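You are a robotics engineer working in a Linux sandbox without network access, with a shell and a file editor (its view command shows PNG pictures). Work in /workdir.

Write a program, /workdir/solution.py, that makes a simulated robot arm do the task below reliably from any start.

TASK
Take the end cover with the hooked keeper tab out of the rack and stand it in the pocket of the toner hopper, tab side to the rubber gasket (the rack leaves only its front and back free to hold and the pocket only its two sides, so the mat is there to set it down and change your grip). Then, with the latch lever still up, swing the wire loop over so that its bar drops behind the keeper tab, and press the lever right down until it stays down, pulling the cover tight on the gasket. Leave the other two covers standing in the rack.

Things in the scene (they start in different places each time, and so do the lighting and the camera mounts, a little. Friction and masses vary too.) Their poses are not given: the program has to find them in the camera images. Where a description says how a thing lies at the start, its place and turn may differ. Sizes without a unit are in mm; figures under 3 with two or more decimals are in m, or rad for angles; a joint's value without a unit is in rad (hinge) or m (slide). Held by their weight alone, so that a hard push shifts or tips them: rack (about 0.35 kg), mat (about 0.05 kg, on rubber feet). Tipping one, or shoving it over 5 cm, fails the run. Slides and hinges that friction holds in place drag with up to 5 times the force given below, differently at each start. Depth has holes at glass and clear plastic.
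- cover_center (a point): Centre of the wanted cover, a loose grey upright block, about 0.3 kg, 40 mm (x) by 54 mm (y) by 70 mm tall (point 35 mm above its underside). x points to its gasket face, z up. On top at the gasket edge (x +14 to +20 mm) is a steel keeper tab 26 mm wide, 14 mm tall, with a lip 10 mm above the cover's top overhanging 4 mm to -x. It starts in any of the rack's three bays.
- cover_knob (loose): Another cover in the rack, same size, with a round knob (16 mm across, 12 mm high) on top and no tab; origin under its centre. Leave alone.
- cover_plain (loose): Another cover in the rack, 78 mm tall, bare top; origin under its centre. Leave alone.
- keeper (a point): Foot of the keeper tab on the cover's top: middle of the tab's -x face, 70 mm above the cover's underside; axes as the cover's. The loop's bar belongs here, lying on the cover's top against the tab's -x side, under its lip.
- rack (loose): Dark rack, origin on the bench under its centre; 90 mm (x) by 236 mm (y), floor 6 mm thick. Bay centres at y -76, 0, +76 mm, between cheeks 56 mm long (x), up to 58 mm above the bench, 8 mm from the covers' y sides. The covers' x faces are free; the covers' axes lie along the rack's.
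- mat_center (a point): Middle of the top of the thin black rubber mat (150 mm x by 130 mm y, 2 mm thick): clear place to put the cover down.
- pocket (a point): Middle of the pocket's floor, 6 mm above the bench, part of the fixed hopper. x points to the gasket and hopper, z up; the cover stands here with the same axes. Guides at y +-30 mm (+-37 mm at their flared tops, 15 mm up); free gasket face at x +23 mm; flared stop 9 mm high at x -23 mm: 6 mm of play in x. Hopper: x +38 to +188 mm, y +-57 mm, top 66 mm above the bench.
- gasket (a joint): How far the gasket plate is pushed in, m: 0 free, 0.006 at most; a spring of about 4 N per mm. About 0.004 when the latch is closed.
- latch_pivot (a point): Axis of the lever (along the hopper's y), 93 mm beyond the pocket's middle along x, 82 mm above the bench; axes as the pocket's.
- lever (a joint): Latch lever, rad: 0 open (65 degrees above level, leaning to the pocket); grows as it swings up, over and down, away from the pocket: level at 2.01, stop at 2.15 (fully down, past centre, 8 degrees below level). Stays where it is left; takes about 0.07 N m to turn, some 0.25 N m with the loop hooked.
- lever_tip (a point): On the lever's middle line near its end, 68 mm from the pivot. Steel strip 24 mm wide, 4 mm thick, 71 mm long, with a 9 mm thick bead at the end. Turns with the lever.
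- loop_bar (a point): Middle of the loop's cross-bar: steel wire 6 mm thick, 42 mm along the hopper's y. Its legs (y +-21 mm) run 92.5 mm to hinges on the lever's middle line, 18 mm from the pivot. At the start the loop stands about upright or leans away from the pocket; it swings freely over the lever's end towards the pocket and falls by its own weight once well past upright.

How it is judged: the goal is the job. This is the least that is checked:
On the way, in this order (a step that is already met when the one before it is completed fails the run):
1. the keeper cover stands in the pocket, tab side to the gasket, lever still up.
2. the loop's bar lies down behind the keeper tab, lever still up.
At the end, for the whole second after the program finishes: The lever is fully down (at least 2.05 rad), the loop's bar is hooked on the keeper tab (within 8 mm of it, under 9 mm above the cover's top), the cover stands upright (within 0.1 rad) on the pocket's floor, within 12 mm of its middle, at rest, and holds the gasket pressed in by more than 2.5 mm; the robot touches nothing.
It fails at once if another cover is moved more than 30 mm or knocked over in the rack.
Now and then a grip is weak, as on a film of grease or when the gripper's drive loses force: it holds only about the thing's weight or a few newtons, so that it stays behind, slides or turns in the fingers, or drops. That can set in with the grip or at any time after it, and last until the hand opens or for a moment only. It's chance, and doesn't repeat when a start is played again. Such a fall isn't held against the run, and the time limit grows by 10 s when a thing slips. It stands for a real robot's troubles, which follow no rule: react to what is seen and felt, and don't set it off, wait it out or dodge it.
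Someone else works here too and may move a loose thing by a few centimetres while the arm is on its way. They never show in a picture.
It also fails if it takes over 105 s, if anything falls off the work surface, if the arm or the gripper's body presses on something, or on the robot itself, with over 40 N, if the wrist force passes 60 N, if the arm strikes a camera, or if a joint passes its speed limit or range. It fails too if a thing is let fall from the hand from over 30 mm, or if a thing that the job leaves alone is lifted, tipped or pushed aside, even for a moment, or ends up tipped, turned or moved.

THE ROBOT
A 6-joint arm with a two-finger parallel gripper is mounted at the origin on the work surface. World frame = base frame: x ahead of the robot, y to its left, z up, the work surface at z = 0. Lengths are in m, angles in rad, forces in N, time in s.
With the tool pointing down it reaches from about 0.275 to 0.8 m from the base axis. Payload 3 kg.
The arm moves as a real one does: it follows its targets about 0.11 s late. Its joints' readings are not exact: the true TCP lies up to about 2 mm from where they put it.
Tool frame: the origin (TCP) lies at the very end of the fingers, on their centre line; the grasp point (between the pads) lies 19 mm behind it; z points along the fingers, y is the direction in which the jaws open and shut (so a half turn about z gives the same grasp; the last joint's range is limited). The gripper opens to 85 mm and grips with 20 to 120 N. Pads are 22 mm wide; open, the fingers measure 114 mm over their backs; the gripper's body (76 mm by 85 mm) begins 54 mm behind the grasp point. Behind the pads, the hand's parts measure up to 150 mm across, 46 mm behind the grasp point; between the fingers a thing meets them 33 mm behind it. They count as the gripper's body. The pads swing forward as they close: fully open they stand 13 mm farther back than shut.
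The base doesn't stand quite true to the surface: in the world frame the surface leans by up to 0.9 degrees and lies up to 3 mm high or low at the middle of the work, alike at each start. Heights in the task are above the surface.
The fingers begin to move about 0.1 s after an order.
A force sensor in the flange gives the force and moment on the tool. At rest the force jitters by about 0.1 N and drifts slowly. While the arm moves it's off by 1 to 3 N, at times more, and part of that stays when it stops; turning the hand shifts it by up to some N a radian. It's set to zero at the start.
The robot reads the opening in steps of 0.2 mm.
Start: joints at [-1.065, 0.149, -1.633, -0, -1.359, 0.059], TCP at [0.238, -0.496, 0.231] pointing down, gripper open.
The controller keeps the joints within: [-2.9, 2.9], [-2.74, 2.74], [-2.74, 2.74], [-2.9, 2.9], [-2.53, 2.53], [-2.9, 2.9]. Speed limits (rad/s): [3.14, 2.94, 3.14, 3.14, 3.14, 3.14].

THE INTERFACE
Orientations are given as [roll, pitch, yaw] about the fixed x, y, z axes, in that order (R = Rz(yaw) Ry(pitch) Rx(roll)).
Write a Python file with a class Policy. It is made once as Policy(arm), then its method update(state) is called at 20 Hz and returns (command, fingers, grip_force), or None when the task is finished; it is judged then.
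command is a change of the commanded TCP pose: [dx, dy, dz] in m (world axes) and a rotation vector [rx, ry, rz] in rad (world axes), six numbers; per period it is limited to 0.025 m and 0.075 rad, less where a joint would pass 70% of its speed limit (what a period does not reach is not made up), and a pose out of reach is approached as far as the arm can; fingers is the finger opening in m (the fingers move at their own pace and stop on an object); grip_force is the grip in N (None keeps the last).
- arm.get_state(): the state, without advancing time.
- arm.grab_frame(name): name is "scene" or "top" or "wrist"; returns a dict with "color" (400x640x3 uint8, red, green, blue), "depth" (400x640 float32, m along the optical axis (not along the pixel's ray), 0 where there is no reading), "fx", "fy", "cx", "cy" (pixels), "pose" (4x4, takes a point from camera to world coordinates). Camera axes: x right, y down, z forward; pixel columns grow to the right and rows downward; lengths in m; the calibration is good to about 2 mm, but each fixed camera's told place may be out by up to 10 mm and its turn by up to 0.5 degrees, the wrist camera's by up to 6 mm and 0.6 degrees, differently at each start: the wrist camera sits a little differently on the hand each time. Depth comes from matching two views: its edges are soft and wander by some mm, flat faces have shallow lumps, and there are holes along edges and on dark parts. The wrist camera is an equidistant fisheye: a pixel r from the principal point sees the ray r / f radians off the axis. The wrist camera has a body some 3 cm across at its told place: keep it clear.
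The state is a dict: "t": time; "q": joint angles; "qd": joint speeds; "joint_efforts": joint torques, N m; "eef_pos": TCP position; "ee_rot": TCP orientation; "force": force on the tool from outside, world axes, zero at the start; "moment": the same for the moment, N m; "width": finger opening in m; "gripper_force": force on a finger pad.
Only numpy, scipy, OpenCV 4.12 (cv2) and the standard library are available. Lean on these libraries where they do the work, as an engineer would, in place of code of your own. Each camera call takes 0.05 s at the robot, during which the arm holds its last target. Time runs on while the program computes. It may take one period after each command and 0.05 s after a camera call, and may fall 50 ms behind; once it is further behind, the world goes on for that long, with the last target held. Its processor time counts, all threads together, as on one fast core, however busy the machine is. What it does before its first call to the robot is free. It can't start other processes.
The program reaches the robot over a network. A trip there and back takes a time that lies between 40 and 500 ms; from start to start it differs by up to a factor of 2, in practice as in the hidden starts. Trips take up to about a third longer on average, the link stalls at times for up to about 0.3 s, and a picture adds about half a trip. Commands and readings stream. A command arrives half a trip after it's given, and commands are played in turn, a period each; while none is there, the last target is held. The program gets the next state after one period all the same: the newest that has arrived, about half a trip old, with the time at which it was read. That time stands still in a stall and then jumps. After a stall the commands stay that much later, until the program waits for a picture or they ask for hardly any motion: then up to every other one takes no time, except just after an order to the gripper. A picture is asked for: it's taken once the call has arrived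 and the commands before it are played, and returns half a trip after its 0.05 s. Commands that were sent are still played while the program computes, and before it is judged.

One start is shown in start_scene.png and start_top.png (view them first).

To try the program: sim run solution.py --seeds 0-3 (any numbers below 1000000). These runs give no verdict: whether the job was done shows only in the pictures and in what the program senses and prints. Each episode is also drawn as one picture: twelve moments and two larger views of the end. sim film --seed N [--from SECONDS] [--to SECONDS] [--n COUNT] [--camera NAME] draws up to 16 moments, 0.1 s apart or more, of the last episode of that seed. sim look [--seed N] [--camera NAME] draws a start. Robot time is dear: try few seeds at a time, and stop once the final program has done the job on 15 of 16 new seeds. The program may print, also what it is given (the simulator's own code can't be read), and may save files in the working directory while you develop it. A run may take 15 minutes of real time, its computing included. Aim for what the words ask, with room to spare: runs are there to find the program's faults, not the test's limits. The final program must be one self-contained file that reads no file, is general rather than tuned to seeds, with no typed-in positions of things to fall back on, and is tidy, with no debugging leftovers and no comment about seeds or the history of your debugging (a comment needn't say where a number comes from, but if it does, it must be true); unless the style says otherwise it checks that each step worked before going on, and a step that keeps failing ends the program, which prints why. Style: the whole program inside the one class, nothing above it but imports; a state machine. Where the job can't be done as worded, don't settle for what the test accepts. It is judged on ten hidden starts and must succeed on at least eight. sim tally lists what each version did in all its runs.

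View /workdir/start_scene.png

View /workdir/start_top.png

```bash
cd /workdir; ls -la; sim --help; sim run --help; sim film --help; sim look --help; nproc; python3 -V; python3 -c "import matplotlib"
```

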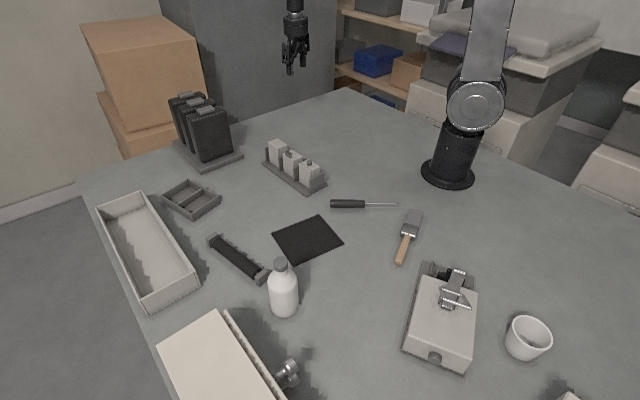

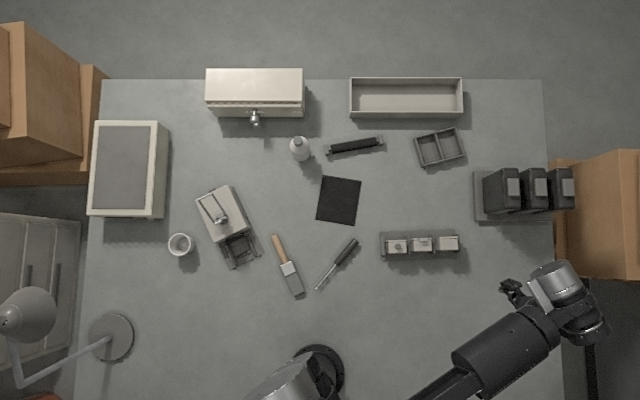

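```text
total 640
drwxr-xr-x  3 agent agent   4096 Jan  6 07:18 .
drwxr-xr-x 23 root  root    4096 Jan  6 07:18 ..
drwxr-xr-x  2 agent agent   4096 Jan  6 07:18 pics
-rw-r--r--  1 agent agent 325128 Jan  1  1970 start_scene.png
-rw-r--r--  1 agent agent 312795 Jan  1  1970 start_top.png
usage: sim [-h] {run,look,film,tally} ...

positional arguments:
  {run,look,film,tally}

options:
  -h, --help            show this help message and exit
usage: sim run [-h] [--seeds SEEDS] [--film] program

positional arguments:
  program

options:
  -h, --help     show this help message and exit
  --seeds SEEDS
  --film
usage: sim film [-h] [--seed SEED] [--from START] [--to STOP] [--n N]
                [--camera CAMERA]

options:
  -h, --help       show this help message and exit
  --seed SEED
  --from START
  --to STOP
  --n N
  --camera CAMERA
usage: sim look [-h] [--seed SEED] [--camera CAMERA]

options:
  -h, --help       show this help message and exit
  --seed SEED
  --camera CAMERA
4
Python 3.13.15
Traceback (most recent call last):
  File "<string>", line 1, in <module>
    import matplotlib
ModuleNotFoundError: No module named 'matplotlib'
```

```bash
cd /workdir; for s in 1 2 3; do sim look --seed $s; done; sim look --seed 1 --camera wrist; ls -la pics; sim tally
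```

```text
picture: /workdir/pics/look_1.png
picture: /workdir/pics/look_2.png
picture: /workdir/pics/look_3.png
picture: /workdir/pics/look_4.png
total 1316
drwxr-xr-x 2 agent agent   4096 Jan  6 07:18 .
drwxr-xr-x 3 agent agent   4096 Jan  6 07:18 ..
-rw-r--r-- 1 agent agent 337069 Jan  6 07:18 look_1.png
-rw-r--r-- 1 agent agent 328575 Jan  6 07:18 look_2.png
-rw-r--r-- 1 agent agent 328076 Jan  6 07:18 look_3.png
-rw-r--r-- 1 agent agent 334069 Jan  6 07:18 look_4.png
no runs yet
```

View /workdir/pics/look_1.png

View /workdir/pics/look_2.png

View /workdir/pics/look_3.png

View /workdir/pics/look_4.png

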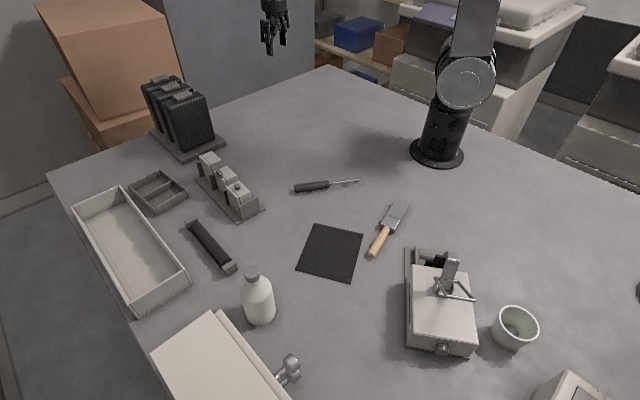

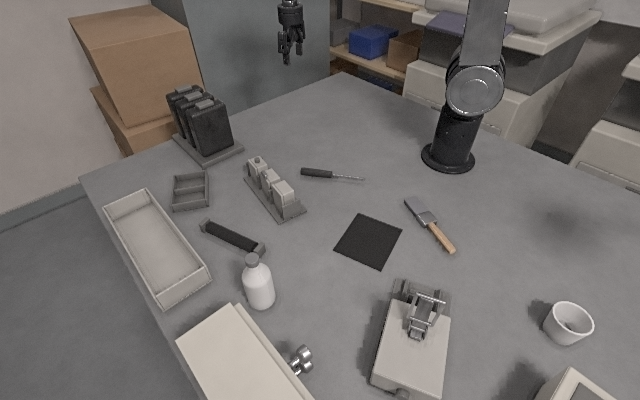

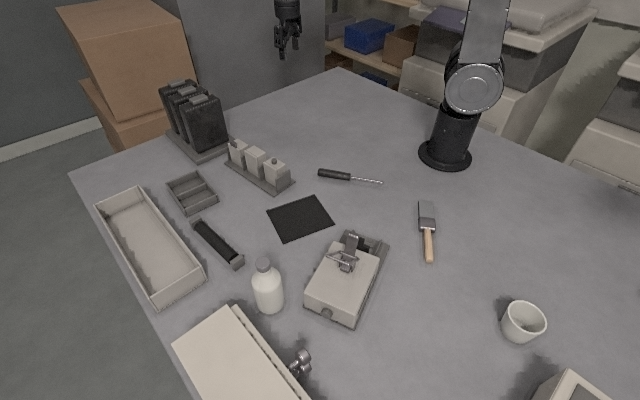

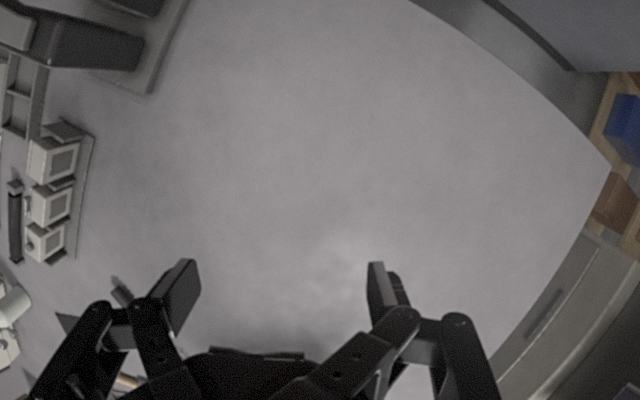

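```bash
cd /workdir; mkdir -p data dev; cat > dev/cap.py <<'E'
import numpy as np, pickle, os
class Policy:
    def __init__(s, arm):
        s.arm=arm
    def update(s, st):
        d={'state':st}
        for n in ('top','scene','wrist'):
            d[n]=s.arm.grab_frame(n); print(n, s.arm.get_state()['t'])
        k=len([f for f in os.listdir('/workdir/data') if f.startswith('start')])
        pickle.dump(d,open(f'/workdir/data/start{k}.pkl','wb'))
        np.set_printoptions(precision=4,suppress=True)
        print(k,st)
        for n in ('top','scene','wrist'): print({a:b for a,b in d[n].items() if a not in('color','depth')})
        return None
E
sim run dev/cap.py --seeds 0; for s in 1 2 3 4 5 6 7; do sim run dev/cap.py --seeds $s | grep -E "^ *(top|scene|wrist) "|tr '\n' ' '; echo; done; ls data pics
```

```text
seed 0: ran (1.94 s)
  peaks (forces smoothed over 0.04 s; joint_speed as a share of its limit): {'wrist_N': 0.02, 'joint_speed': 0.0}
  printed:
    top 0.15
    scene 0.375
    wrist 0.5667
    0 {'t': 0.0, 'q': array([-1.0651,  0.1496, -1.6335,  0.0001, -1.3595,  0.0589]), 'qd': array([ 0.001 , -0.0007, -0.0015, -0.0007, -0.0024, -0.    ]), 'joint_efforts': array([ -0.2744, -24.9471,  20.2412,  -0.7241,   0.0266,   0.0032]), 'eef_pos': array([ 0.2376, -0.4958,  0.2308]), 'ee_rot': array([-3.1416,  0.0011, -1.124 ]), 'force': array([0., 0., 0.]), 'moment': array([-0.0001, -0.0008,  0.0005]), 'gripper_force': 0.0, 'width': 0.08537399999999999}
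    {'fx': 394.0563888970646, 'fy': 394.0563888970646, 'cx': 324.113098473444, 'cy': 195.67761379497304, 'pose': array([[-0.0102, -0.9924,  0.1227,  0.3905],
           [-0.9999,  0.0118,  0.0125, -0.0551],
           [-0.0139, -0.1225, -0.9924,  1.2653],
           [ 0.    ,  0.    ,  0.    ,  1.    ]])}
    {'fx': 329.59118560434854, 'fy': 329.59118560434854, 'cx': 317.46877703811055, 'cy': 199.72476013862055, 'pose': array([[-0.7547,  0.4608, -0.4671,  0.8756],
           [ 0.6558,  0.5519, -0.5151,  0.3737],
           [ 0.0204, -0.695 , -0.7187,  0.6831],
           [ 0.    ,  0.    ,  0.    ,  1.    ]])}
    {'fx': 309.70691628693146, 'fy': 309.70691628693146, 'cx': 323.2167288684938, 'cy': 197.78764284633212, 'pose': array([[-0.902 , -0.4096, -0.1369,  0.2564],
           [-0.4318,  0.8557,  0.2851, -0.5768],
           [ 0.0004,  0.3163, -0.9487,  0.3733],
           [ 0.    ,  0.    ,  0.    ,  1.    ]])}
1 run
    top 0.225     scene 0.5417     wrist 0.85 
    top 0.2333     scene 0.4417     wrist 0.6083 
    top 0.1833     scene 0.4     wrist 0.65 
    top 0.1833     scene 0.45     wrist 0.6583 
    top 0.4083     scene 0.7583     wrist 1.0417 
    top 0.175     scene 0.4083     wrist 0.6167 
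    top 0.2083     scene 0.425     wrist 0.65 
data:
start0.pkl
start1.pkl
start2.pkl
start3.pkl
start4.pkl
start5.pkl
start6.pkl
start7.pkl

pics:
look_1.png
look_2.png
look_3.png
look_4.png
```

```bash
cd /workdir; cat > dev/u.py <<'E'
import numpy as np, cv2, pickle
from scipy.spatial.transform import Rotation as Rot
np.set_printoptions(precision=4,suppress=True,linewidth=160)
def load(p): return pickle.load(open(p,'rb'))
def cloud(f,fish=False):
    v,u=np.mgrid[:400,:640]
    x=(u-f['cx'])/f['fx'];y=(v-f['cy'])/f['fy']
    if fish:
        r=np.hypot(x,y)+1e-9;k=np.tan(np.minimum(r,1.5))/r;x=x*k;y=y*k
    d=f['depth'];P=np.stack([x*d,y*d,d],-1)
    return P@f['pose'][:3,:3].T+f['pose'][:3,3], d>0
def col(z,lo,hi,ok=None):
    im=cv2.applyColorMap(np.clip((z-lo)/(hi-lo)*255,0,255).astype(np.uint8),cv2.COLORMAP_TURBO)
    if ok is not None: im[~ok]=0
    return im
E
cat > dev/v1.py <<'E'
from u import *
rows=[]
for k in range(8):
    d=load(f'/workdir/data/start{k}.pkl');f=d['top'];P,ok=cloud(f)
    a=f['color'][100:320,130:530,::-1];b=col(P[...,2],-.01,.12,ok)[100:320,130:530]
    rows.append(np.hstack([a,b]))
im=np.hstack([np.vstack(rows[:4]),np.vstack(rows[4:])])
cv2.imwrite('/workdir/pics/a.png',im)
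d=load('/workdir/data/start0.pkl')
rows=[]
for n in('top','scene','wrist'):
    f=d[n];P,ok=cloud(f,n=='wrist');rows.append(np.hstack([f['color'][...,::-1],col(P[...,2],-.01,.12,ok)]))
cv2.imwrite('/workdir/pics/b.png',np.vstack(rows))
s=d['state'];T=np.eye(4);T[:3,:3]=Rot.from_euler('xyz',s['ee_rot']).as_matrix();T[:3,3]=s['eef_pos']
print(np.linalg.inv(T)@d['wrist']['pose'])
E
cd dev; python3 v1.py
```

View /workdir/pics/a.png

View /workdir/pics/b.png

```text
[[-0.0003 -0.949  -0.3153  0.081 ]
 [ 1.     -0.0004  0.0003  0.018 ]
 [-0.0004 -0.3153  0.949  -0.1427]
 [ 0.      0.      0.      1.    ]]
```

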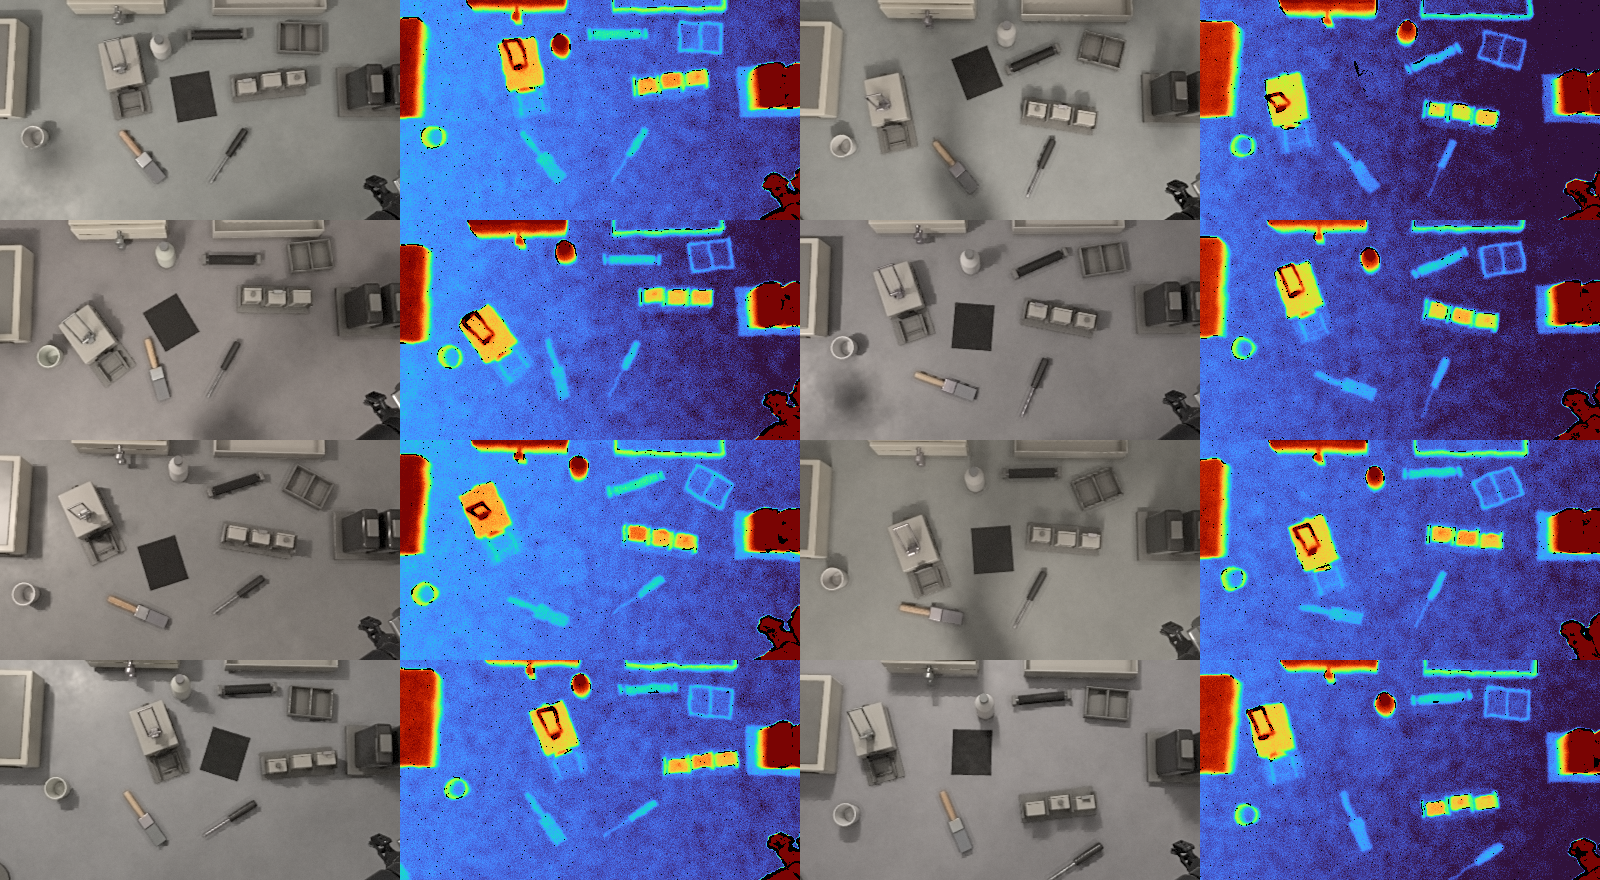

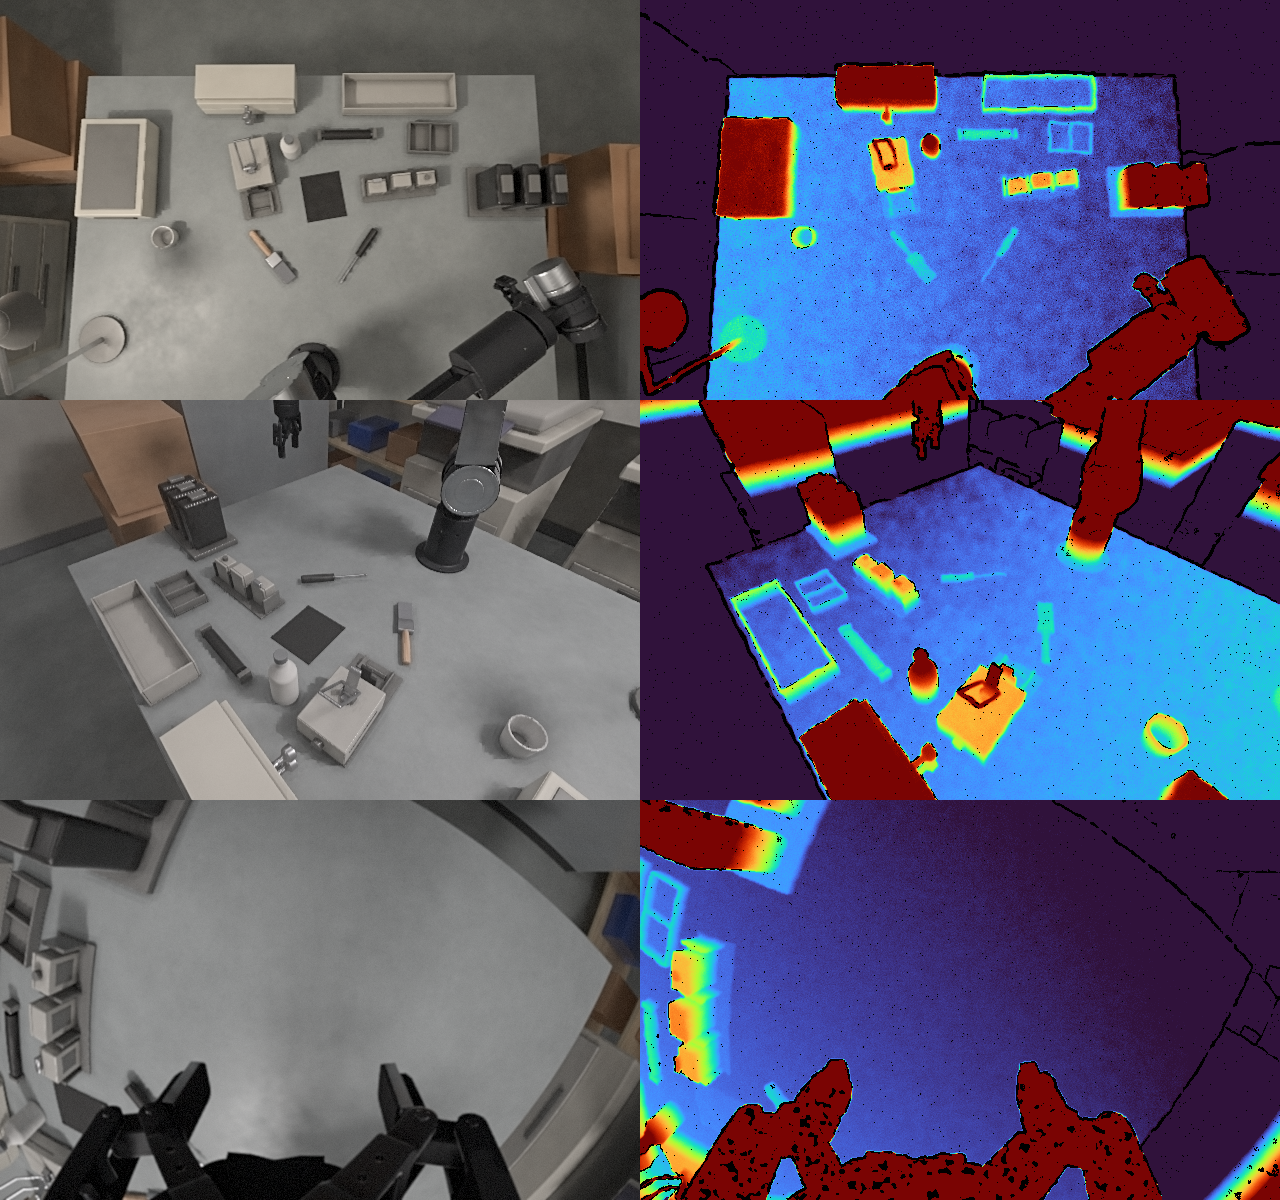

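```bash
cd /workdir/dev; cat >> u.py <<'E'
def tool(s):
    T=np.eye(4);T[:3,:3]=Rot.from_euler('xyz',s['ee_rot']).as_matrix();T[:3,3]=s['eef_pos'];return T
def scat(P,ax,lo,hi,sc,c):
    W=((np.array(hi)-lo)*sc).astype(int);im=np.zeros((W[1],W[0],3),np.uint8)
    q=((P[:,ax]-lo)*sc).astype(int);m=((q>=0)&(q<W)).all(1)
    for a in(0,1):
      for b in (0,1): im[np.minimum(q[m,1]+a,W[1]-1),np.minimum(q[m,0]+b,W[0]-1)]=c[m]
    return im
E
cat > v2.py <<'E'
from u import *
rows=[]
for k in range(8):
    d=load(f'/workdir/data/start{k}.pkl');f=dict(d['wrist']);T=tool(d['state'])
    P,ok=cloud(f,True)
    Q=P[ok];Q=Q[(np.abs(Q[:,2])<.02)&(np.linalg.norm(Q[:,:2]-T[:2,3],axis=1)<.2)]
    c=np.linalg.lstsq(np.c_[Q[:,:2]-[.25,-.5],np.ones(len(Q))],Q[:,2],rcond=None)[0]
    Pt,okt=cloud(d['top']);Q=Pt[okt];Q=Q[(np.abs(Q[:,2])<.02)&(np.abs(Q[:,0]-.45)<.3)&(np.abs(Q[:,1])<.5)]
    for i in range(3):
        ct=np.linalg.lstsq(np.c_[Q[:,:2]-[.5,0],np.ones(len(Q))],Q[:,2],rcond=None)[0];Q=Q[np.abs(np.c_[Q[:,:2]-[.5,0],np.ones(len(Q))]@ct-Q[:,2])<.005]
    f['pose']=np.linalg.inv(T)@f['pose'];print(f['pose'][:3,3],Rot.from_matrix(f['pose'][:3,:3]).as_rotvec(),f['fx'],f['cx'],f['cy'],c,ct)
    P,ok=cloud(f,True);m=ok&(P[...,2]<.02)
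    c=col(P[...,0],-.02,.04)[m];c2=col(P[...,1],-.07,.07)[m]
    rows.append(np.hstack([cv2.resize(f['color'][230:380,100:500,::-1],None,fx=1.4,fy=1.4),scat(P[m],[1,2],[-.08,-.06],[.08,.01],3000,c)[:210],scat(P[m],[0,2],[-.04,-.06],[.04,.01],3000,c2)[:210]]) if 1 else 0)
cv2.imwrite('/workdir/pics/a.png',np.vstack(rows))
E
sed -i 's/W=((np.array(hi)-lo)\*sc).astype(int)/W=np.round((np.array(hi)-lo)*sc).astype(int)/' u.py; python3 v2.py
```

View /workdir/pics/a.png

```text
[ 0.081   0.018  -0.1427] [-0.252  -0.2515  1.5564] 309.70691628693146 323.2167288684938 197.78764284633212 [ 0.0092  0.0238 -0.0056] [0.001  0.0169 0.0074]
[ 0.081   0.018  -0.1427] [-0.252  -0.2515  1.5564] 309.70691628693146 323.2167288684938 197.78764284633212 [ 0.0036  0.0219 -0.0051] [-0.0002  0.0213  0.0037]
[ 0.0811  0.018  -0.1427] [-0.252  -0.2515  1.5564] 309.70691628693146 323.2167288684938 197.78764284633212 [-0.0019  0.0161 -0.0077] [0.0048 0.0161 0.009 ]
[ 0.081   0.018  -0.1427] [-0.252  -0.2515  1.5564] 309.70691628693146 323.2167288684938 197.78764284633212 [ 0.0052  0.0228 -0.0059] [0.0007 0.009  0.0047]
[ 0.081   0.018  -0.1427] [-0.252  -0.2515  1.5564] 309.70691628693146 323.2167288684938 197.78764284633212 [ 0.0031  0.0222 -0.012 ] [ 0.0009  0.0179 -0.0036]
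[ 0.0811  0.018  -0.1427] [-0.252  -0.2515  1.5564] 309.70691628693146 323.2167288684938 197.78764284633212 [ 0.0019  0.0176 -0.0119] [ 0.0015  0.0158 -0.0012]
[ 0.0811  0.018  -0.1427] [-0.252  -0.2515  1.5564] 309.70691628693146 323.2167288684938 197.78764284633212 [ 0.0042  0.0226 -0.0024] [0.0035 0.0105 0.0031]
[ 0.081   0.018  -0.1427] [-0.252  -0.2515  1.5564] 309.70691628693146 323.2167288684938 197.78764284633212 [-0.0018  0.0252 -0.0061] [ 0.0087  0.0145 -0.0007]
```

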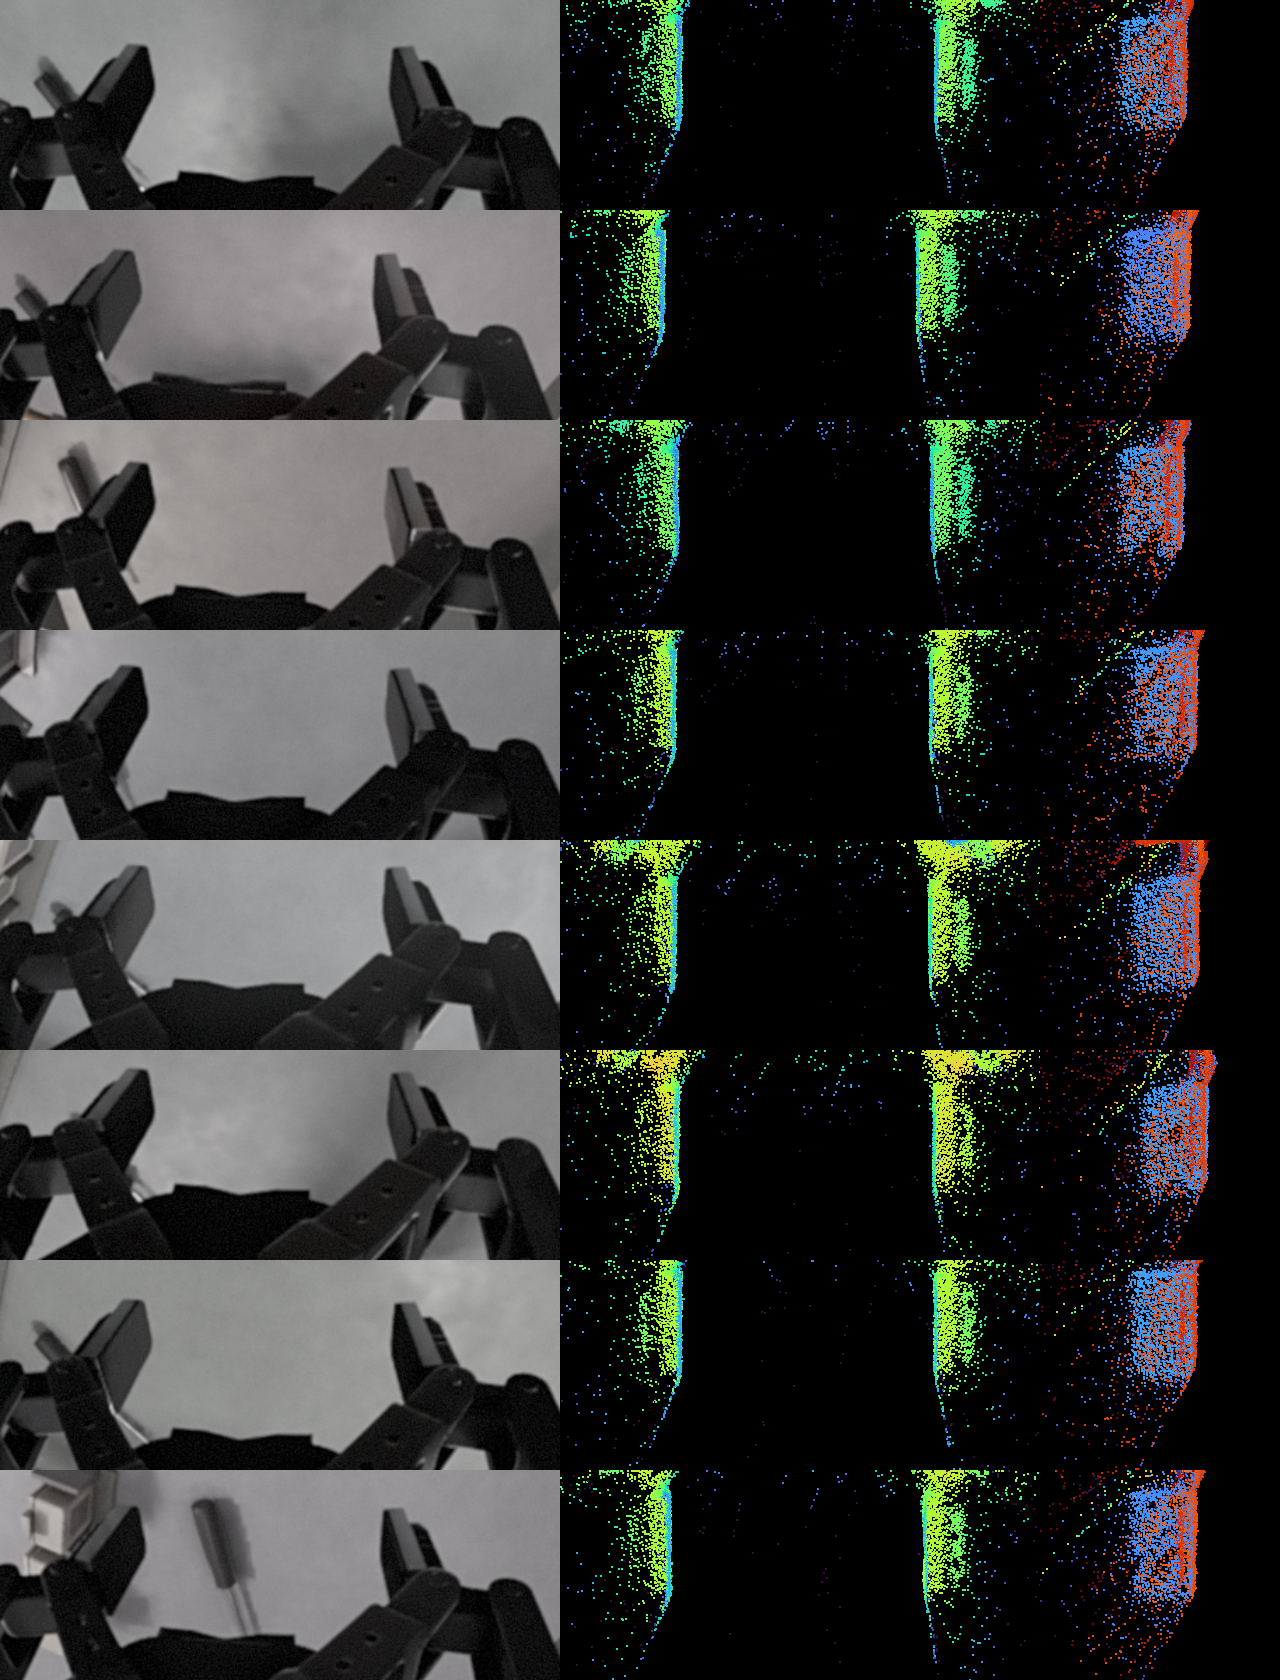

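```bash
cd /workdir/dev; cat > base.py <<'E'
import cv2
import numpy as np
from scipy.optimize import least_squares
from scipy.spatial.transform import Rotation

class Base:
    HOPPER = ((113, 0, 33, 150, 114, 66), (0, 0, 5, 76, 80, 10))
    RACK = ((0, 0, 3, 90, 236, 6), (0, 0, 25, 56, 236, 50), (0,-76,40,40,54,80),(0,0,40,40,54,80),(0,76,40,40,54,80))
    def __init__(self, arm):
        self.arm = arm; cv2.setNumThreads(1)
        self.state = arm.get_state()
        self.pos = np.array(self.state['eef_pos']); self.rot = Rotation.from_euler('xyz', self.state['ee_rot'])
        self.fingers=.085; self.force=60
        self.gen=self.run()
    def update(self, state):
        self.state=state
        c=next(self.gen,None)
        return None if c is None else (c,self.fingers,self.force)
    def step(self,p,r):
        c=np.r_[p-self.pos,(r*self.rot.inv()).as_rotvec()];self.pos,self.rot=p,r;return c
    def move(self,p,r,v=.3):
        p0,r0=self.pos,self.rot;w=(r*r0.inv()).as_rotvec();p=np.array(p,float)
        n=int(max(np.linalg.norm(p-p0)/v*1.5,np.linalg.norm(w)/1.3*1.5,.4)*20)+1
        for i in range(1,n+1):
            s=i/n;s=s*s*(3-2*s)
            yield self.step(p0+s*(p-p0),Rotation.from_rotvec(s*w)*r0)
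    def wait(self,n):
        for i in range(n): yield np.zeros(6)
    def cloud(self,f,fish):
        v,u=np.mgrid[:400,:640].astype(np.float32)
        x=(u-f['cx'])/f['fx'];y=(v-f['cy'])/f['fy']
        if fish:
            r=np.hypot(x,y)+1e-9;k=np.tan(np.minimum(r,1.5))/r;x=x*k;y=y*k
        d=f['depth'];P=np.stack([x*d,y*d,d],-1)
        return (P@f['pose'][:3,:3].T+f['pose'][:3,3])[d>0], f['color'].mean(2)[d>0]
    def survey(self,f):
        P,g=self.cloud(f,False)
        m=(P[:,0]>.1)&(P[:,0]<.85)&(np.abs(P[:,1])<.65);P,g=P[m],g[m]
        A=np.c_[P[:,:2],np.ones(len(P))];c=np.zeros(3)
        for tol in(.03,.01,.005):
            k=np.abs(P[:,2]-A@c)<tol;c=np.linalg.lstsq(A[k],P[k,2],rcond=None)[0]
        h=P[:,2]-A@c;self.plane=c
        cell=.004;org=np.array([.1,-.65]);shape=(326,188)
        ij=((P[:,:2]-org)/cell).astype(int);idx=ij[:,1]*shape[1]+ij[:,0]
        n=np.bincount(idx,minlength=shape[0]*shape[1]).reshape(shape)
        def ras(v):
            s=np.bincount(idx,v,n.size).reshape(shape)
            return np.where(n>0,s/np.maximum(n,1),cv2.blur(s,(3,3))/np.maximum(cv2.blur(n*1.,(3,3)),1e-3)).astype(np.float32)
        H=np.clip(ras(h*1000),0,85);G=ras(g)
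        def match(M,boxes,margin,angles):
            best=(1e18,)
            R=50;yy,xx=np.mgrid[-R:R+1,-R:R+1]*cell*1000
            b=np.array(boxes,float);mid=((b[:,:2]-b[:,3:5]/2).min(0)+(b[:,:2]+b[:,3:5]/2).max(0))/2
            Mp=cv2.copyMakeBorder(M,R,R,R,R,cv2.BORDER_CONSTANT)
            for a in angles:
                x=xx*np.cos(a)+yy*np.sin(a)+mid[0];y=-xx*np.sin(a)+yy*np.cos(a)+mid[1]
                t=np.zeros(x.shape,np.float32);w=t.copy()
                for bx,by,bz,sx,sy,sz in b:
                    d=np.maximum(np.abs(x-bx)-sx/2,np.abs(y-by)-sy/2)
                    t[d<0]=np.maximum(t[d<0],bz+sz/2);w[d<margin]=1
                e=(cv2.matchTemplate(Mp*Mp,w,cv2.TM_CCORR)-2*cv2.matchTemplate(Mp,t,cv2.TM_CCORR)+(t*t).sum())/w.sum()
                lo,_,at,_=cv2.minMaxLoc(e)
                if lo<best[0]:best=(lo,org+(np.array(at)+.5)*cell-np.array([[np.cos(a),-np.sin(a)],[np.sin(a),np.cos(a)]])@mid/1000,a)
            return np.sqrt(best[0]),best[1],best[2]
        hop=match(np.minimum(H,66),self.HOPPER,16,np.radians(np.arange(-180,180,5)))
        rack=match(H,self.RACK,12,np.radians(np.arange(-90,90,5)))
        bench=np.median(G[H<4]);D=((G<.6*bench)&(H<8)).astype(np.float32)
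        mat=match(D,((0,0,.5,150,130,1),),10,np.radians(np.arange(-90,90,10)))
        return hop,rack,mat
E
cat > v3.py <<'E'
from u import *
from base import Base
import time
b=Base.__new__(Base);cv2.setNumThreads(1)
for k in range(8):
    d=load(f'/workdir/data/start{k}.pkl');t=time.time();r=b.survey(d['top']);print(k,*[f'{e:.2f} {p} {np.degrees(a):.0f} az {np.degrees(np.arctan2(p[1],p[0])):.0f} |' for e,p,a in r],time.time()-t)
E
python3 v3.py
```

```text
0 16.17 [0.5321 0.171 ] 10 az 18 | 12.38 [ 0.586 -0.28 ] 10 az -26 | 0.18 [ 0.546 -0.036] 10 az -4 | 0.9518804550170898
1 15.92 [0.3886 0.249 ] 35 az 33 | 13.00 [ 0.59  -0.284] -5 az -26 | 0.23 [0.518 0.056] 30 az 6 | 0.6668729782104492
2 15.41 [0.518  0.2603] 25 az 27 | 11.69 [ 0.542 -0.252] -10 az -25 | 0.22 [0.458 0.06 ] 20 az 7 | 0.6393623352050781
3 14.24 [0.4995 0.0783] 20 az 9 | 12.85 [ 0.506 -0.352] 10 az -35 | 0.25 [ 0.53  -0.116] -20 az -12 | 0.8736190795898438
4 16.20 [0.4176 0.3006] 15 az 36 | 13.27 [ 0.49  -0.224] -10 az -25 | 0.19 [0.626 0.048] 20 az 4 | 0.8211872577667236
5 15.03 [0.5115 0.2263] 20 az 24 | 12.57 [ 0.526 -0.248] -15 az -25 | 0.24 [0.498 0.032] -10 az 4 | 0.8223536014556885
6 14.33 [0.4075 0.1743] 20 az 23 | 11.95 [ 0.538 -0.264] -5 az -26 | 0.27 [ 0.502 -0.036] 0 az -4 | 0.7626197338104248
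7 16.32 [0.4995 0.3423] 20 az 34 | 15.15 [ 0.394 -0.22 ] 10 az -29 | 0.18 [0.554 0.06 ] 0 az 6 | 0.7769834995269775
```

```bash
cd /workdir/dev; cat > mk_cap2.py <<'E'
src=open('base.py').read()+'''
import pickle,os
def ori(yaw,tilt=0): return Rotation.from_euler('z',yaw)*Rotation.from_euler('y',-tilt)*Rotation.from_euler('x',np.pi)
class Policy(Base):
    def run(s):
        np.set_printoptions(precision=4,suppress=True,linewidth=200)
        D={}
        D['top']=s.arm.grab_frame('top');D['w0']=s.arm.grab_frame('wrist');D['s0']=s.state
        hop,rack,mat=s.survey(D['top']);D['det']=hop,rack,mat
        def at(o,x,y,z,a=None):
            a=o[2] if a is None else a
            return np.r_[o[1],0]+Rotation.from_euler('z',a).apply([x,y,z])
        def snap(n):
            yield from s.wait(12)
            D[n]=s.arm.grab_frame('wrist');D[n]['state']=s.state;st=s.state
            print(n,st['t'],st['q'],(st['eef_pos']-s.pos)*1000,(Rotation.from_euler('xyz',st['ee_rot'])*s.rot.inv()).as_rotvec(),st['force'])
        yield from s.move(at(rack,-.05,0,.17),ori(rack[2]));yield from snap('r1')
        yield from s.move(at(rack,0,0,.125),ori(rack[2]+np.pi/2));yield from snap('r2')
        yield from s.move(at(rack,0,0,.2),ori(rack[2]))
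        yield from s.move(at(hop,-.02,0,.2),ori(hop[2],.3))
        yield from s.move(at(hop,-.02,0,.15),ori(hop[2],.3));yield from snap('h1')
        yield from s.move(at(hop,-.07,0,.1),ori(hop[2],.35));yield from snap('h2')
        yield from s.move(at(hop,-.02,0,.24),ori(hop[2],0))
        yield from s.move(at(hop,.06,0,.24),ori(hop[2],0));yield from snap('h3')
        k=len([f for f in os.listdir('/workdir/data') if f.startswith('view')])
        pickle.dump(D,open(f'/workdir/data/view{k}.pkl','wb'))
        if k==0:
            s.fingers=0
            yield from s.move(at(mat,0,0,.24),ori(mat[2],0))
            yield from s.move(at(mat,0,0,.025),ori(mat[2],0));yield from snap('m')
            f0=s.state['force'][2]
            for i in range(200):
                st=s.state
                if i%3==0 or st['force'][2]-f0>1:print(st['t'],s.pos[2],st['eef_pos'],st['force'],st['width'],st['gripper_force'])
                if st['force'][2]-f0>8:break
                yield s.step(s.pos-[0,0,.0004],s.rot)
            for i in range(14):
                st=s.state;print(st['t'],s.pos[2],st['eef_pos'],st['force']);yield np.zeros(6)
            yield from s.move(s.pos+[0,0,.03],s.rot)
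'''
open('cap2.py','w').write(src)
E
python3 mk_cap2.py; cd ..; sim run dev/cap2.py --seeds 0-2
```

```text
seed 0: ran (23.9 s, 0.35 s of it while the program computed)
  peaks (forces smoothed over 0.04 s; joint_speed as a share of its limit): {'wrist_N': 38.2, 'joint_speed': 0.42}
  printed:
    r1 3.1917 [-0.4407  0.3422 -1.5279  0.0001 -1.2708 -0.6157] [-0.149  -0.136   0.6918] [-0.0002 -0.0006  0.0005] [-5.3871 -2.9579 -0.6887]
    r2 5.8667 [-0.3967  0.4835 -1.4365  0.0001 -1.222  -2.1423] [ 0.0135 -0.5656  0.4915] [0.0002 0.0004 0.0003] [-3.6879 -9.7679 -0.2186]
    h1 11.2833 [ 0.4176 -0.0446 -2.0416 -0.0947 -0.853   0.2948] [ 0.0616 -0.0593  1.139 ] [ 0.0007 -0.0019  0.0002] [-6.0101 -3.0252 -2.1339]
    h2 12.575 [ 0.4571 -0.1419 -2.2612 -0.1514 -0.6903  0.3837] [ 0.4349 -0.278   0.3636] [-0.0001 -0.0005 -0.0004] [-5.1422 -2.1796 -1.5277]
    h3 14.575 [ 0.3516  0.3192 -1.4124 -0.0017 -1.4067  0.1759] [-0.5452  0.219   1.5531] [-0.0005 -0.0037  0.0015] [-6.3989 -2.9244 -0.1911]
    m 17.6833 [-0.008   0.3626 -1.8222  0.0013 -0.9548 -0.1821] [ 0.157  -0.3934  1.107 ] [ 0.001  -0.002  -0.0012] [-6.9428 -3.1116 -0.9781]
    17.6833 0.024999999999999994 [ 0.5462 -0.0364  0.0261] [-6.9428 -3.1116 -0.9781] 0.0 0.0
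    18.0833 0.02379999999999999 [ 0.5459 -0.0364  0.0254] [-6.0845 -2.4339 -0.4703] 0.0 0.0
    18.2333 0.022599999999999988 [ 0.546  -0.0364  0.0248] [-6.5816 -3.1689 -0.4259] 0.0 0.0
    18.375 0.021399999999999985 [ 0.5462 -0.0364  0.0238] [-6.2361 -3.0163  0.0174] 0.0 0.0
    18.4833 0.020599999999999983 [ 0.5464 -0.0364  0.023 ] [-5.7744 -3.2896  0.0875] 0.0 0.0
    18.525 0.020199999999999982 [ 0.5464 -0.0364  0.0228] [-5.8316 -3.2166  0.7403] 0.0 0.0
    18.575 0.01979999999999998 [ 0.5464 -0.0364  0.0226] [-5.8137 -3.0052  0.8437] 0.0 0.0
    18.6833 0.01899999999999998 [ 0.5466 -0.0364  0.0222] [-6.3507 -2.4798  0.3662] 0.0 0.0
    18.7833 0.018199999999999977 [ 0.5467 -0.0364  0.0216] [-6.1176 -2.2714  0.0645] 0.0 0.0
    18.825 0.017799999999999976 [ 0.5467 -0.0364  0.0212] [-6.1413 -2.4124 -0.0271] 0.0 0.0
    18.9833 0.016599999999999972 [ 0.5459 -0.0364  0.0194] [-5.4715 -3.3284 -0.4448] 0.0 0.0
    19.1 0.015399999999999971 [ 0.546  -0.0364  0.0185] [-5.1743 -2.9162  0.0619] 0.0 0.0
    19.2333 0.014599999999999972 [ 0.546  -0.0364  0.0175] [-5.8692 -1.8825  0.2405] 0.0 0.0
    19.275 0.014199999999999973 [ 0.546  -0.0364  0.0172] [-5.7957 -2.2933 -0.2213] 0.0 0.0
    19.425 0.012999999999999975 [ 0.546  -0.0364  0.016 ] [-6.0542 -2.5615 -0.4685] 0.0 0.0
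    19.5833 0.011799999999999977 [ 0.546  -0.0364  0.0147] [-5.047  -1.8939  0.0581] 0.0 0.0
    19.6167 0.011399999999999978 [ 0.546  -0.0364  0.0144] [-5.1745 -1.8936  0.3761] 0.0 0.0
    19.6833 0.010999999999999979 [ 0.546  -0.0364  0.0139] [-5.8313 -1.9963  0.6556] 0.0 0.0
    19.7333 0.01059999999999998 [ 0.546  -0.0364  0.0135] [-5.6575 -2.146   0.8693] 0.0 0.0
    19.7833 0.01019999999999998 [ 0.546  -0.0364  0.0131] [-5.4639 -2.2609  0.5669] 0.0 0.0
    19.8417 0.00979999999999998 [ 0.546  -0.0364  0.0126] [-5.8994 -2.288   0.0334] 0.0 0.0
    19.8833 0.009399999999999981 [ 0.546  -0.0364  0.0123] [-6.172  -2.299   0.1059] 0.0 0.0
    19.9417 0.008999999999999982 [ 0.546  -0.0364  0.0118] [-6.0404 -2.3168  0.3232] 0.0 0.0
    19.9917 0.008599999999999983 [ 0.546  -0.0364  0.0114] [-5.5746 -2.3028  0.6584] 0.0 0.0
    20.025 0.008199999999999983 [ 0.546  -0.0364  0.0112] [-5.8519 -2.1752  0.4038] 0.0 0.0
    20.0833 0.007799999999999983 [ 0.546  -0.0364  0.0107] [-6.0687 -1.6354  0.0564] 0.0 0.0
    20.125 0.007399999999999983 [ 0.546  -0.0364  0.0104] [-6.1049 -1.9978  0.4405] 0.0 0.0
    20.1833 0.006999999999999983 [ 0.546  -0.0363  0.0099] [-5.8714 -2.4249  0.1964] 0.0 0.0
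    20.3167 0.005799999999999982 [ 0.5461 -0.0357  0.0088] [-5.7613 -2.8587  0.1786] 0.0 0.0
    20.4833 0.004599999999999982 [ 0.5461 -0.036   0.0076] [-5.0595 -2.9462 -0.3866] 0.0 0.0
    20.625 0.003399999999999981 [ 0.5461 -0.036   0.0064] [-5.2351 -2.4441 -0.49  ] 0.0 0.0
    20.7833 0.0021999999999999806 [ 0.5461 -0.036   0.0052] [-5.9962 -2.402   0.0526] 0.0 0.0
    20.8333 0.0017999999999999807 [ 0.5461 -0.036   0.0048] [-5.8964 -2.8425  0.8083] 0.0 0.0
    20.875 0.0013999999999999807 [ 0.5461 -0.036   0.0044] [-5.9479 -2.8627  0.2636] 0.0 0.0
    20.925 0.0009999999999999807 [ 0.5461 -0.036   0.004 ] [-6.5458 -2.4881 -0.674 ] 0.0 0.0
    21.0833 -0.00020000000000001928 [ 0.5461 -0.036   0.0028] [-6.0762 -2.944   0.1012] 0.0 0.0
    21.125 -0.0006000000000000194 [ 0.5461 -0.036   0.0024] [-6.613  -2.3745  2.5181] 0.0 1.3458521165011916
    21.1833 -0.0010000000000000193 [ 0.5462 -0.036   0.0023] [-7.983  -1.5441 13.8449] 0.0 6.77152794538415
    21.1833 -0.0010000000000000193 [ 0.5462 -0.036   0.0023] [-7.983  -1.5441 13.8449]
    21.225 -0.0010000000000000193 [ 0.5462 -0.036   0.0023] [-7.5502 -1.9243 15.8803]
    21.275 -0.0010000000000000193 [ 0.5462 -0.036   0.0022] [-10.0779  -1.3658  20.7433]
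    21.3417 -0.0010000000000000193 [ 0.5462 -0.036   0.0021] [-10.7765  -1.2541  27.5949]
    21.3583 -0.0010000000000000193 [ 0.5462 -0.036   0.0021] [-10.7304  -1.0932  29.34  ]
    21.4167 -0.0010000000000000193 [ 0.5462 -0.0361  0.0021] [-13.2703  -0.7171  35.74  ]
    21.475 -0.0010000000000000193 [ 0.5462 -0.0361  0.002 ] [-13.343   -0.5545  37.9104]
    21.525 -0.0010000000000000193 [ 0.5462 -0.0361  0.002 ] [-13.1759  -0.4001  37.7537]
    21.5833 -0.0010000000000000193 [ 0.5462 -0.0361  0.002 ] [-13.3578  -0.6361  37.5889]
    21.6167 -0.0010000000000000193 [ 0.5462 -0.0361  0.002 ] [-13.2985  -0.5448  37.7323]
    21.65 -0.0010000000000000193 [ 0.5462 -0.0361  0.002 ] [-13.1844  -0.375   37.8083]
    21.725 -0.0010000000000000193 [ 0.5462 -0.0361  0.002 ] [-13.1191  -0.6592  37.932 ]
    21.7917 -0.0010000000000000193 [ 0.5462 -0.0361  0.002 ] [-13.198   -0.4986  37.6862]
    21.8333 -0.0010000000000000193 [ 0.5462 -0.0361  0.002 ] [-13.3439  -0.4694  37.7792]
seed 1: ran (17.53 s, 0.35 s of it while the program computed)
  peaks (forces smoothed over 0.04 s; joint_speed as a share of its limit): {'wrist_N': 1.33, 'joint_speed': 0.4}
  printed:
    r1 3.4083 [-0.4248  0.3391 -1.5319  0.0001 -1.2698 -0.3378] [-0.123  -0.1428  0.6926] [-0.0003 -0.0009  0.0003] [1.2665 3.6876 0.2379]
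    r2 6.2083 [-0.4001  0.497  -1.4182  0.0001 -1.2267 -1.8839] [-0.0068 -0.6365  0.3846] [0.0002 0.0003 0.0002] [-3.2238  6.931   0.2672]
    h1 12.3 [ 0.649  -0.3364 -2.2811 -0.0143 -0.8951  0.0454] [ 0.0874 -0.1624  1.0278] [ 0.0013 -0.0016  0.    ] [-0.193   5.337   1.8642]
    h2 13.6667 [ 0.6575 -0.4797 -2.4997 -0.0231 -0.773   0.0606] [ 0.1429 -0.3337 -0.0136] [-0.0006  0.0007 -0.0002] [0.4553 5.4685 1.17  ]
    h3 15.8 [ 0.6379  0.0642 -1.7047 -0.0015 -1.368   0.026 ] [-0.3484 -0.0191  1.3039] [ 0.0016 -0.0046  0.0013] [ 0.0373  5.941  -0.7259]
seed 2: ran (16.51 s, 0.33 s of it while the program computed)
  peaks (forces smoothed over 0.04 s; joint_speed as a share of its limit): {'wrist_N': 1.56, 'joint_speed': 0.43}
  printed:
    r1 3.2333 [-0.4001  0.1906 -1.7111  0.0001 -1.2389 -0.2258] [-0.025  -0.1634  0.62  ] [-0.0003 -0.001   0.0002] [-0.2133  0.1103 -0.3035]
    r2 5.9167 [-0.3821  0.3549 -1.6071  0.0001 -1.18   -1.7787] [-0.1043 -0.6254  0.4913] [0.0002 0.0003 0.0002] [-2.1206  1.2338  0.8892]
    h1 11.5833 [ 0.542   0.01   -1.9834 -0.0416 -0.849   0.1283] [0.4012 0.0851 0.6411] [ 0.0006 -0.0011  0.0002] [-0.5798  0.8414 -0.2702]
    h2 12.8917 [ 0.5585 -0.089  -2.2059 -0.067  -0.6782  0.1673] [ 0.0619 -0.4108  0.0362] [-0.0001 -0.     -0.0003] [-1.285   1.2545  0.4598]
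    h3 14.9 [ 0.5148  0.3762 -1.3403 -0.0017 -1.4215  0.0775] [-0.4307  0.1206  1.7916] [ 0.0003 -0.0039  0.0012] [-0.6712  1.485  -0.0886]
seed 0 drawn, picture: /workdir/pics/film_11_0.png
seed 1 drawn, picture: /workdir/pics/film_11_1.png
seed 2 drawn, picture: /workdir/pics/film_11_2.png
3 run
```

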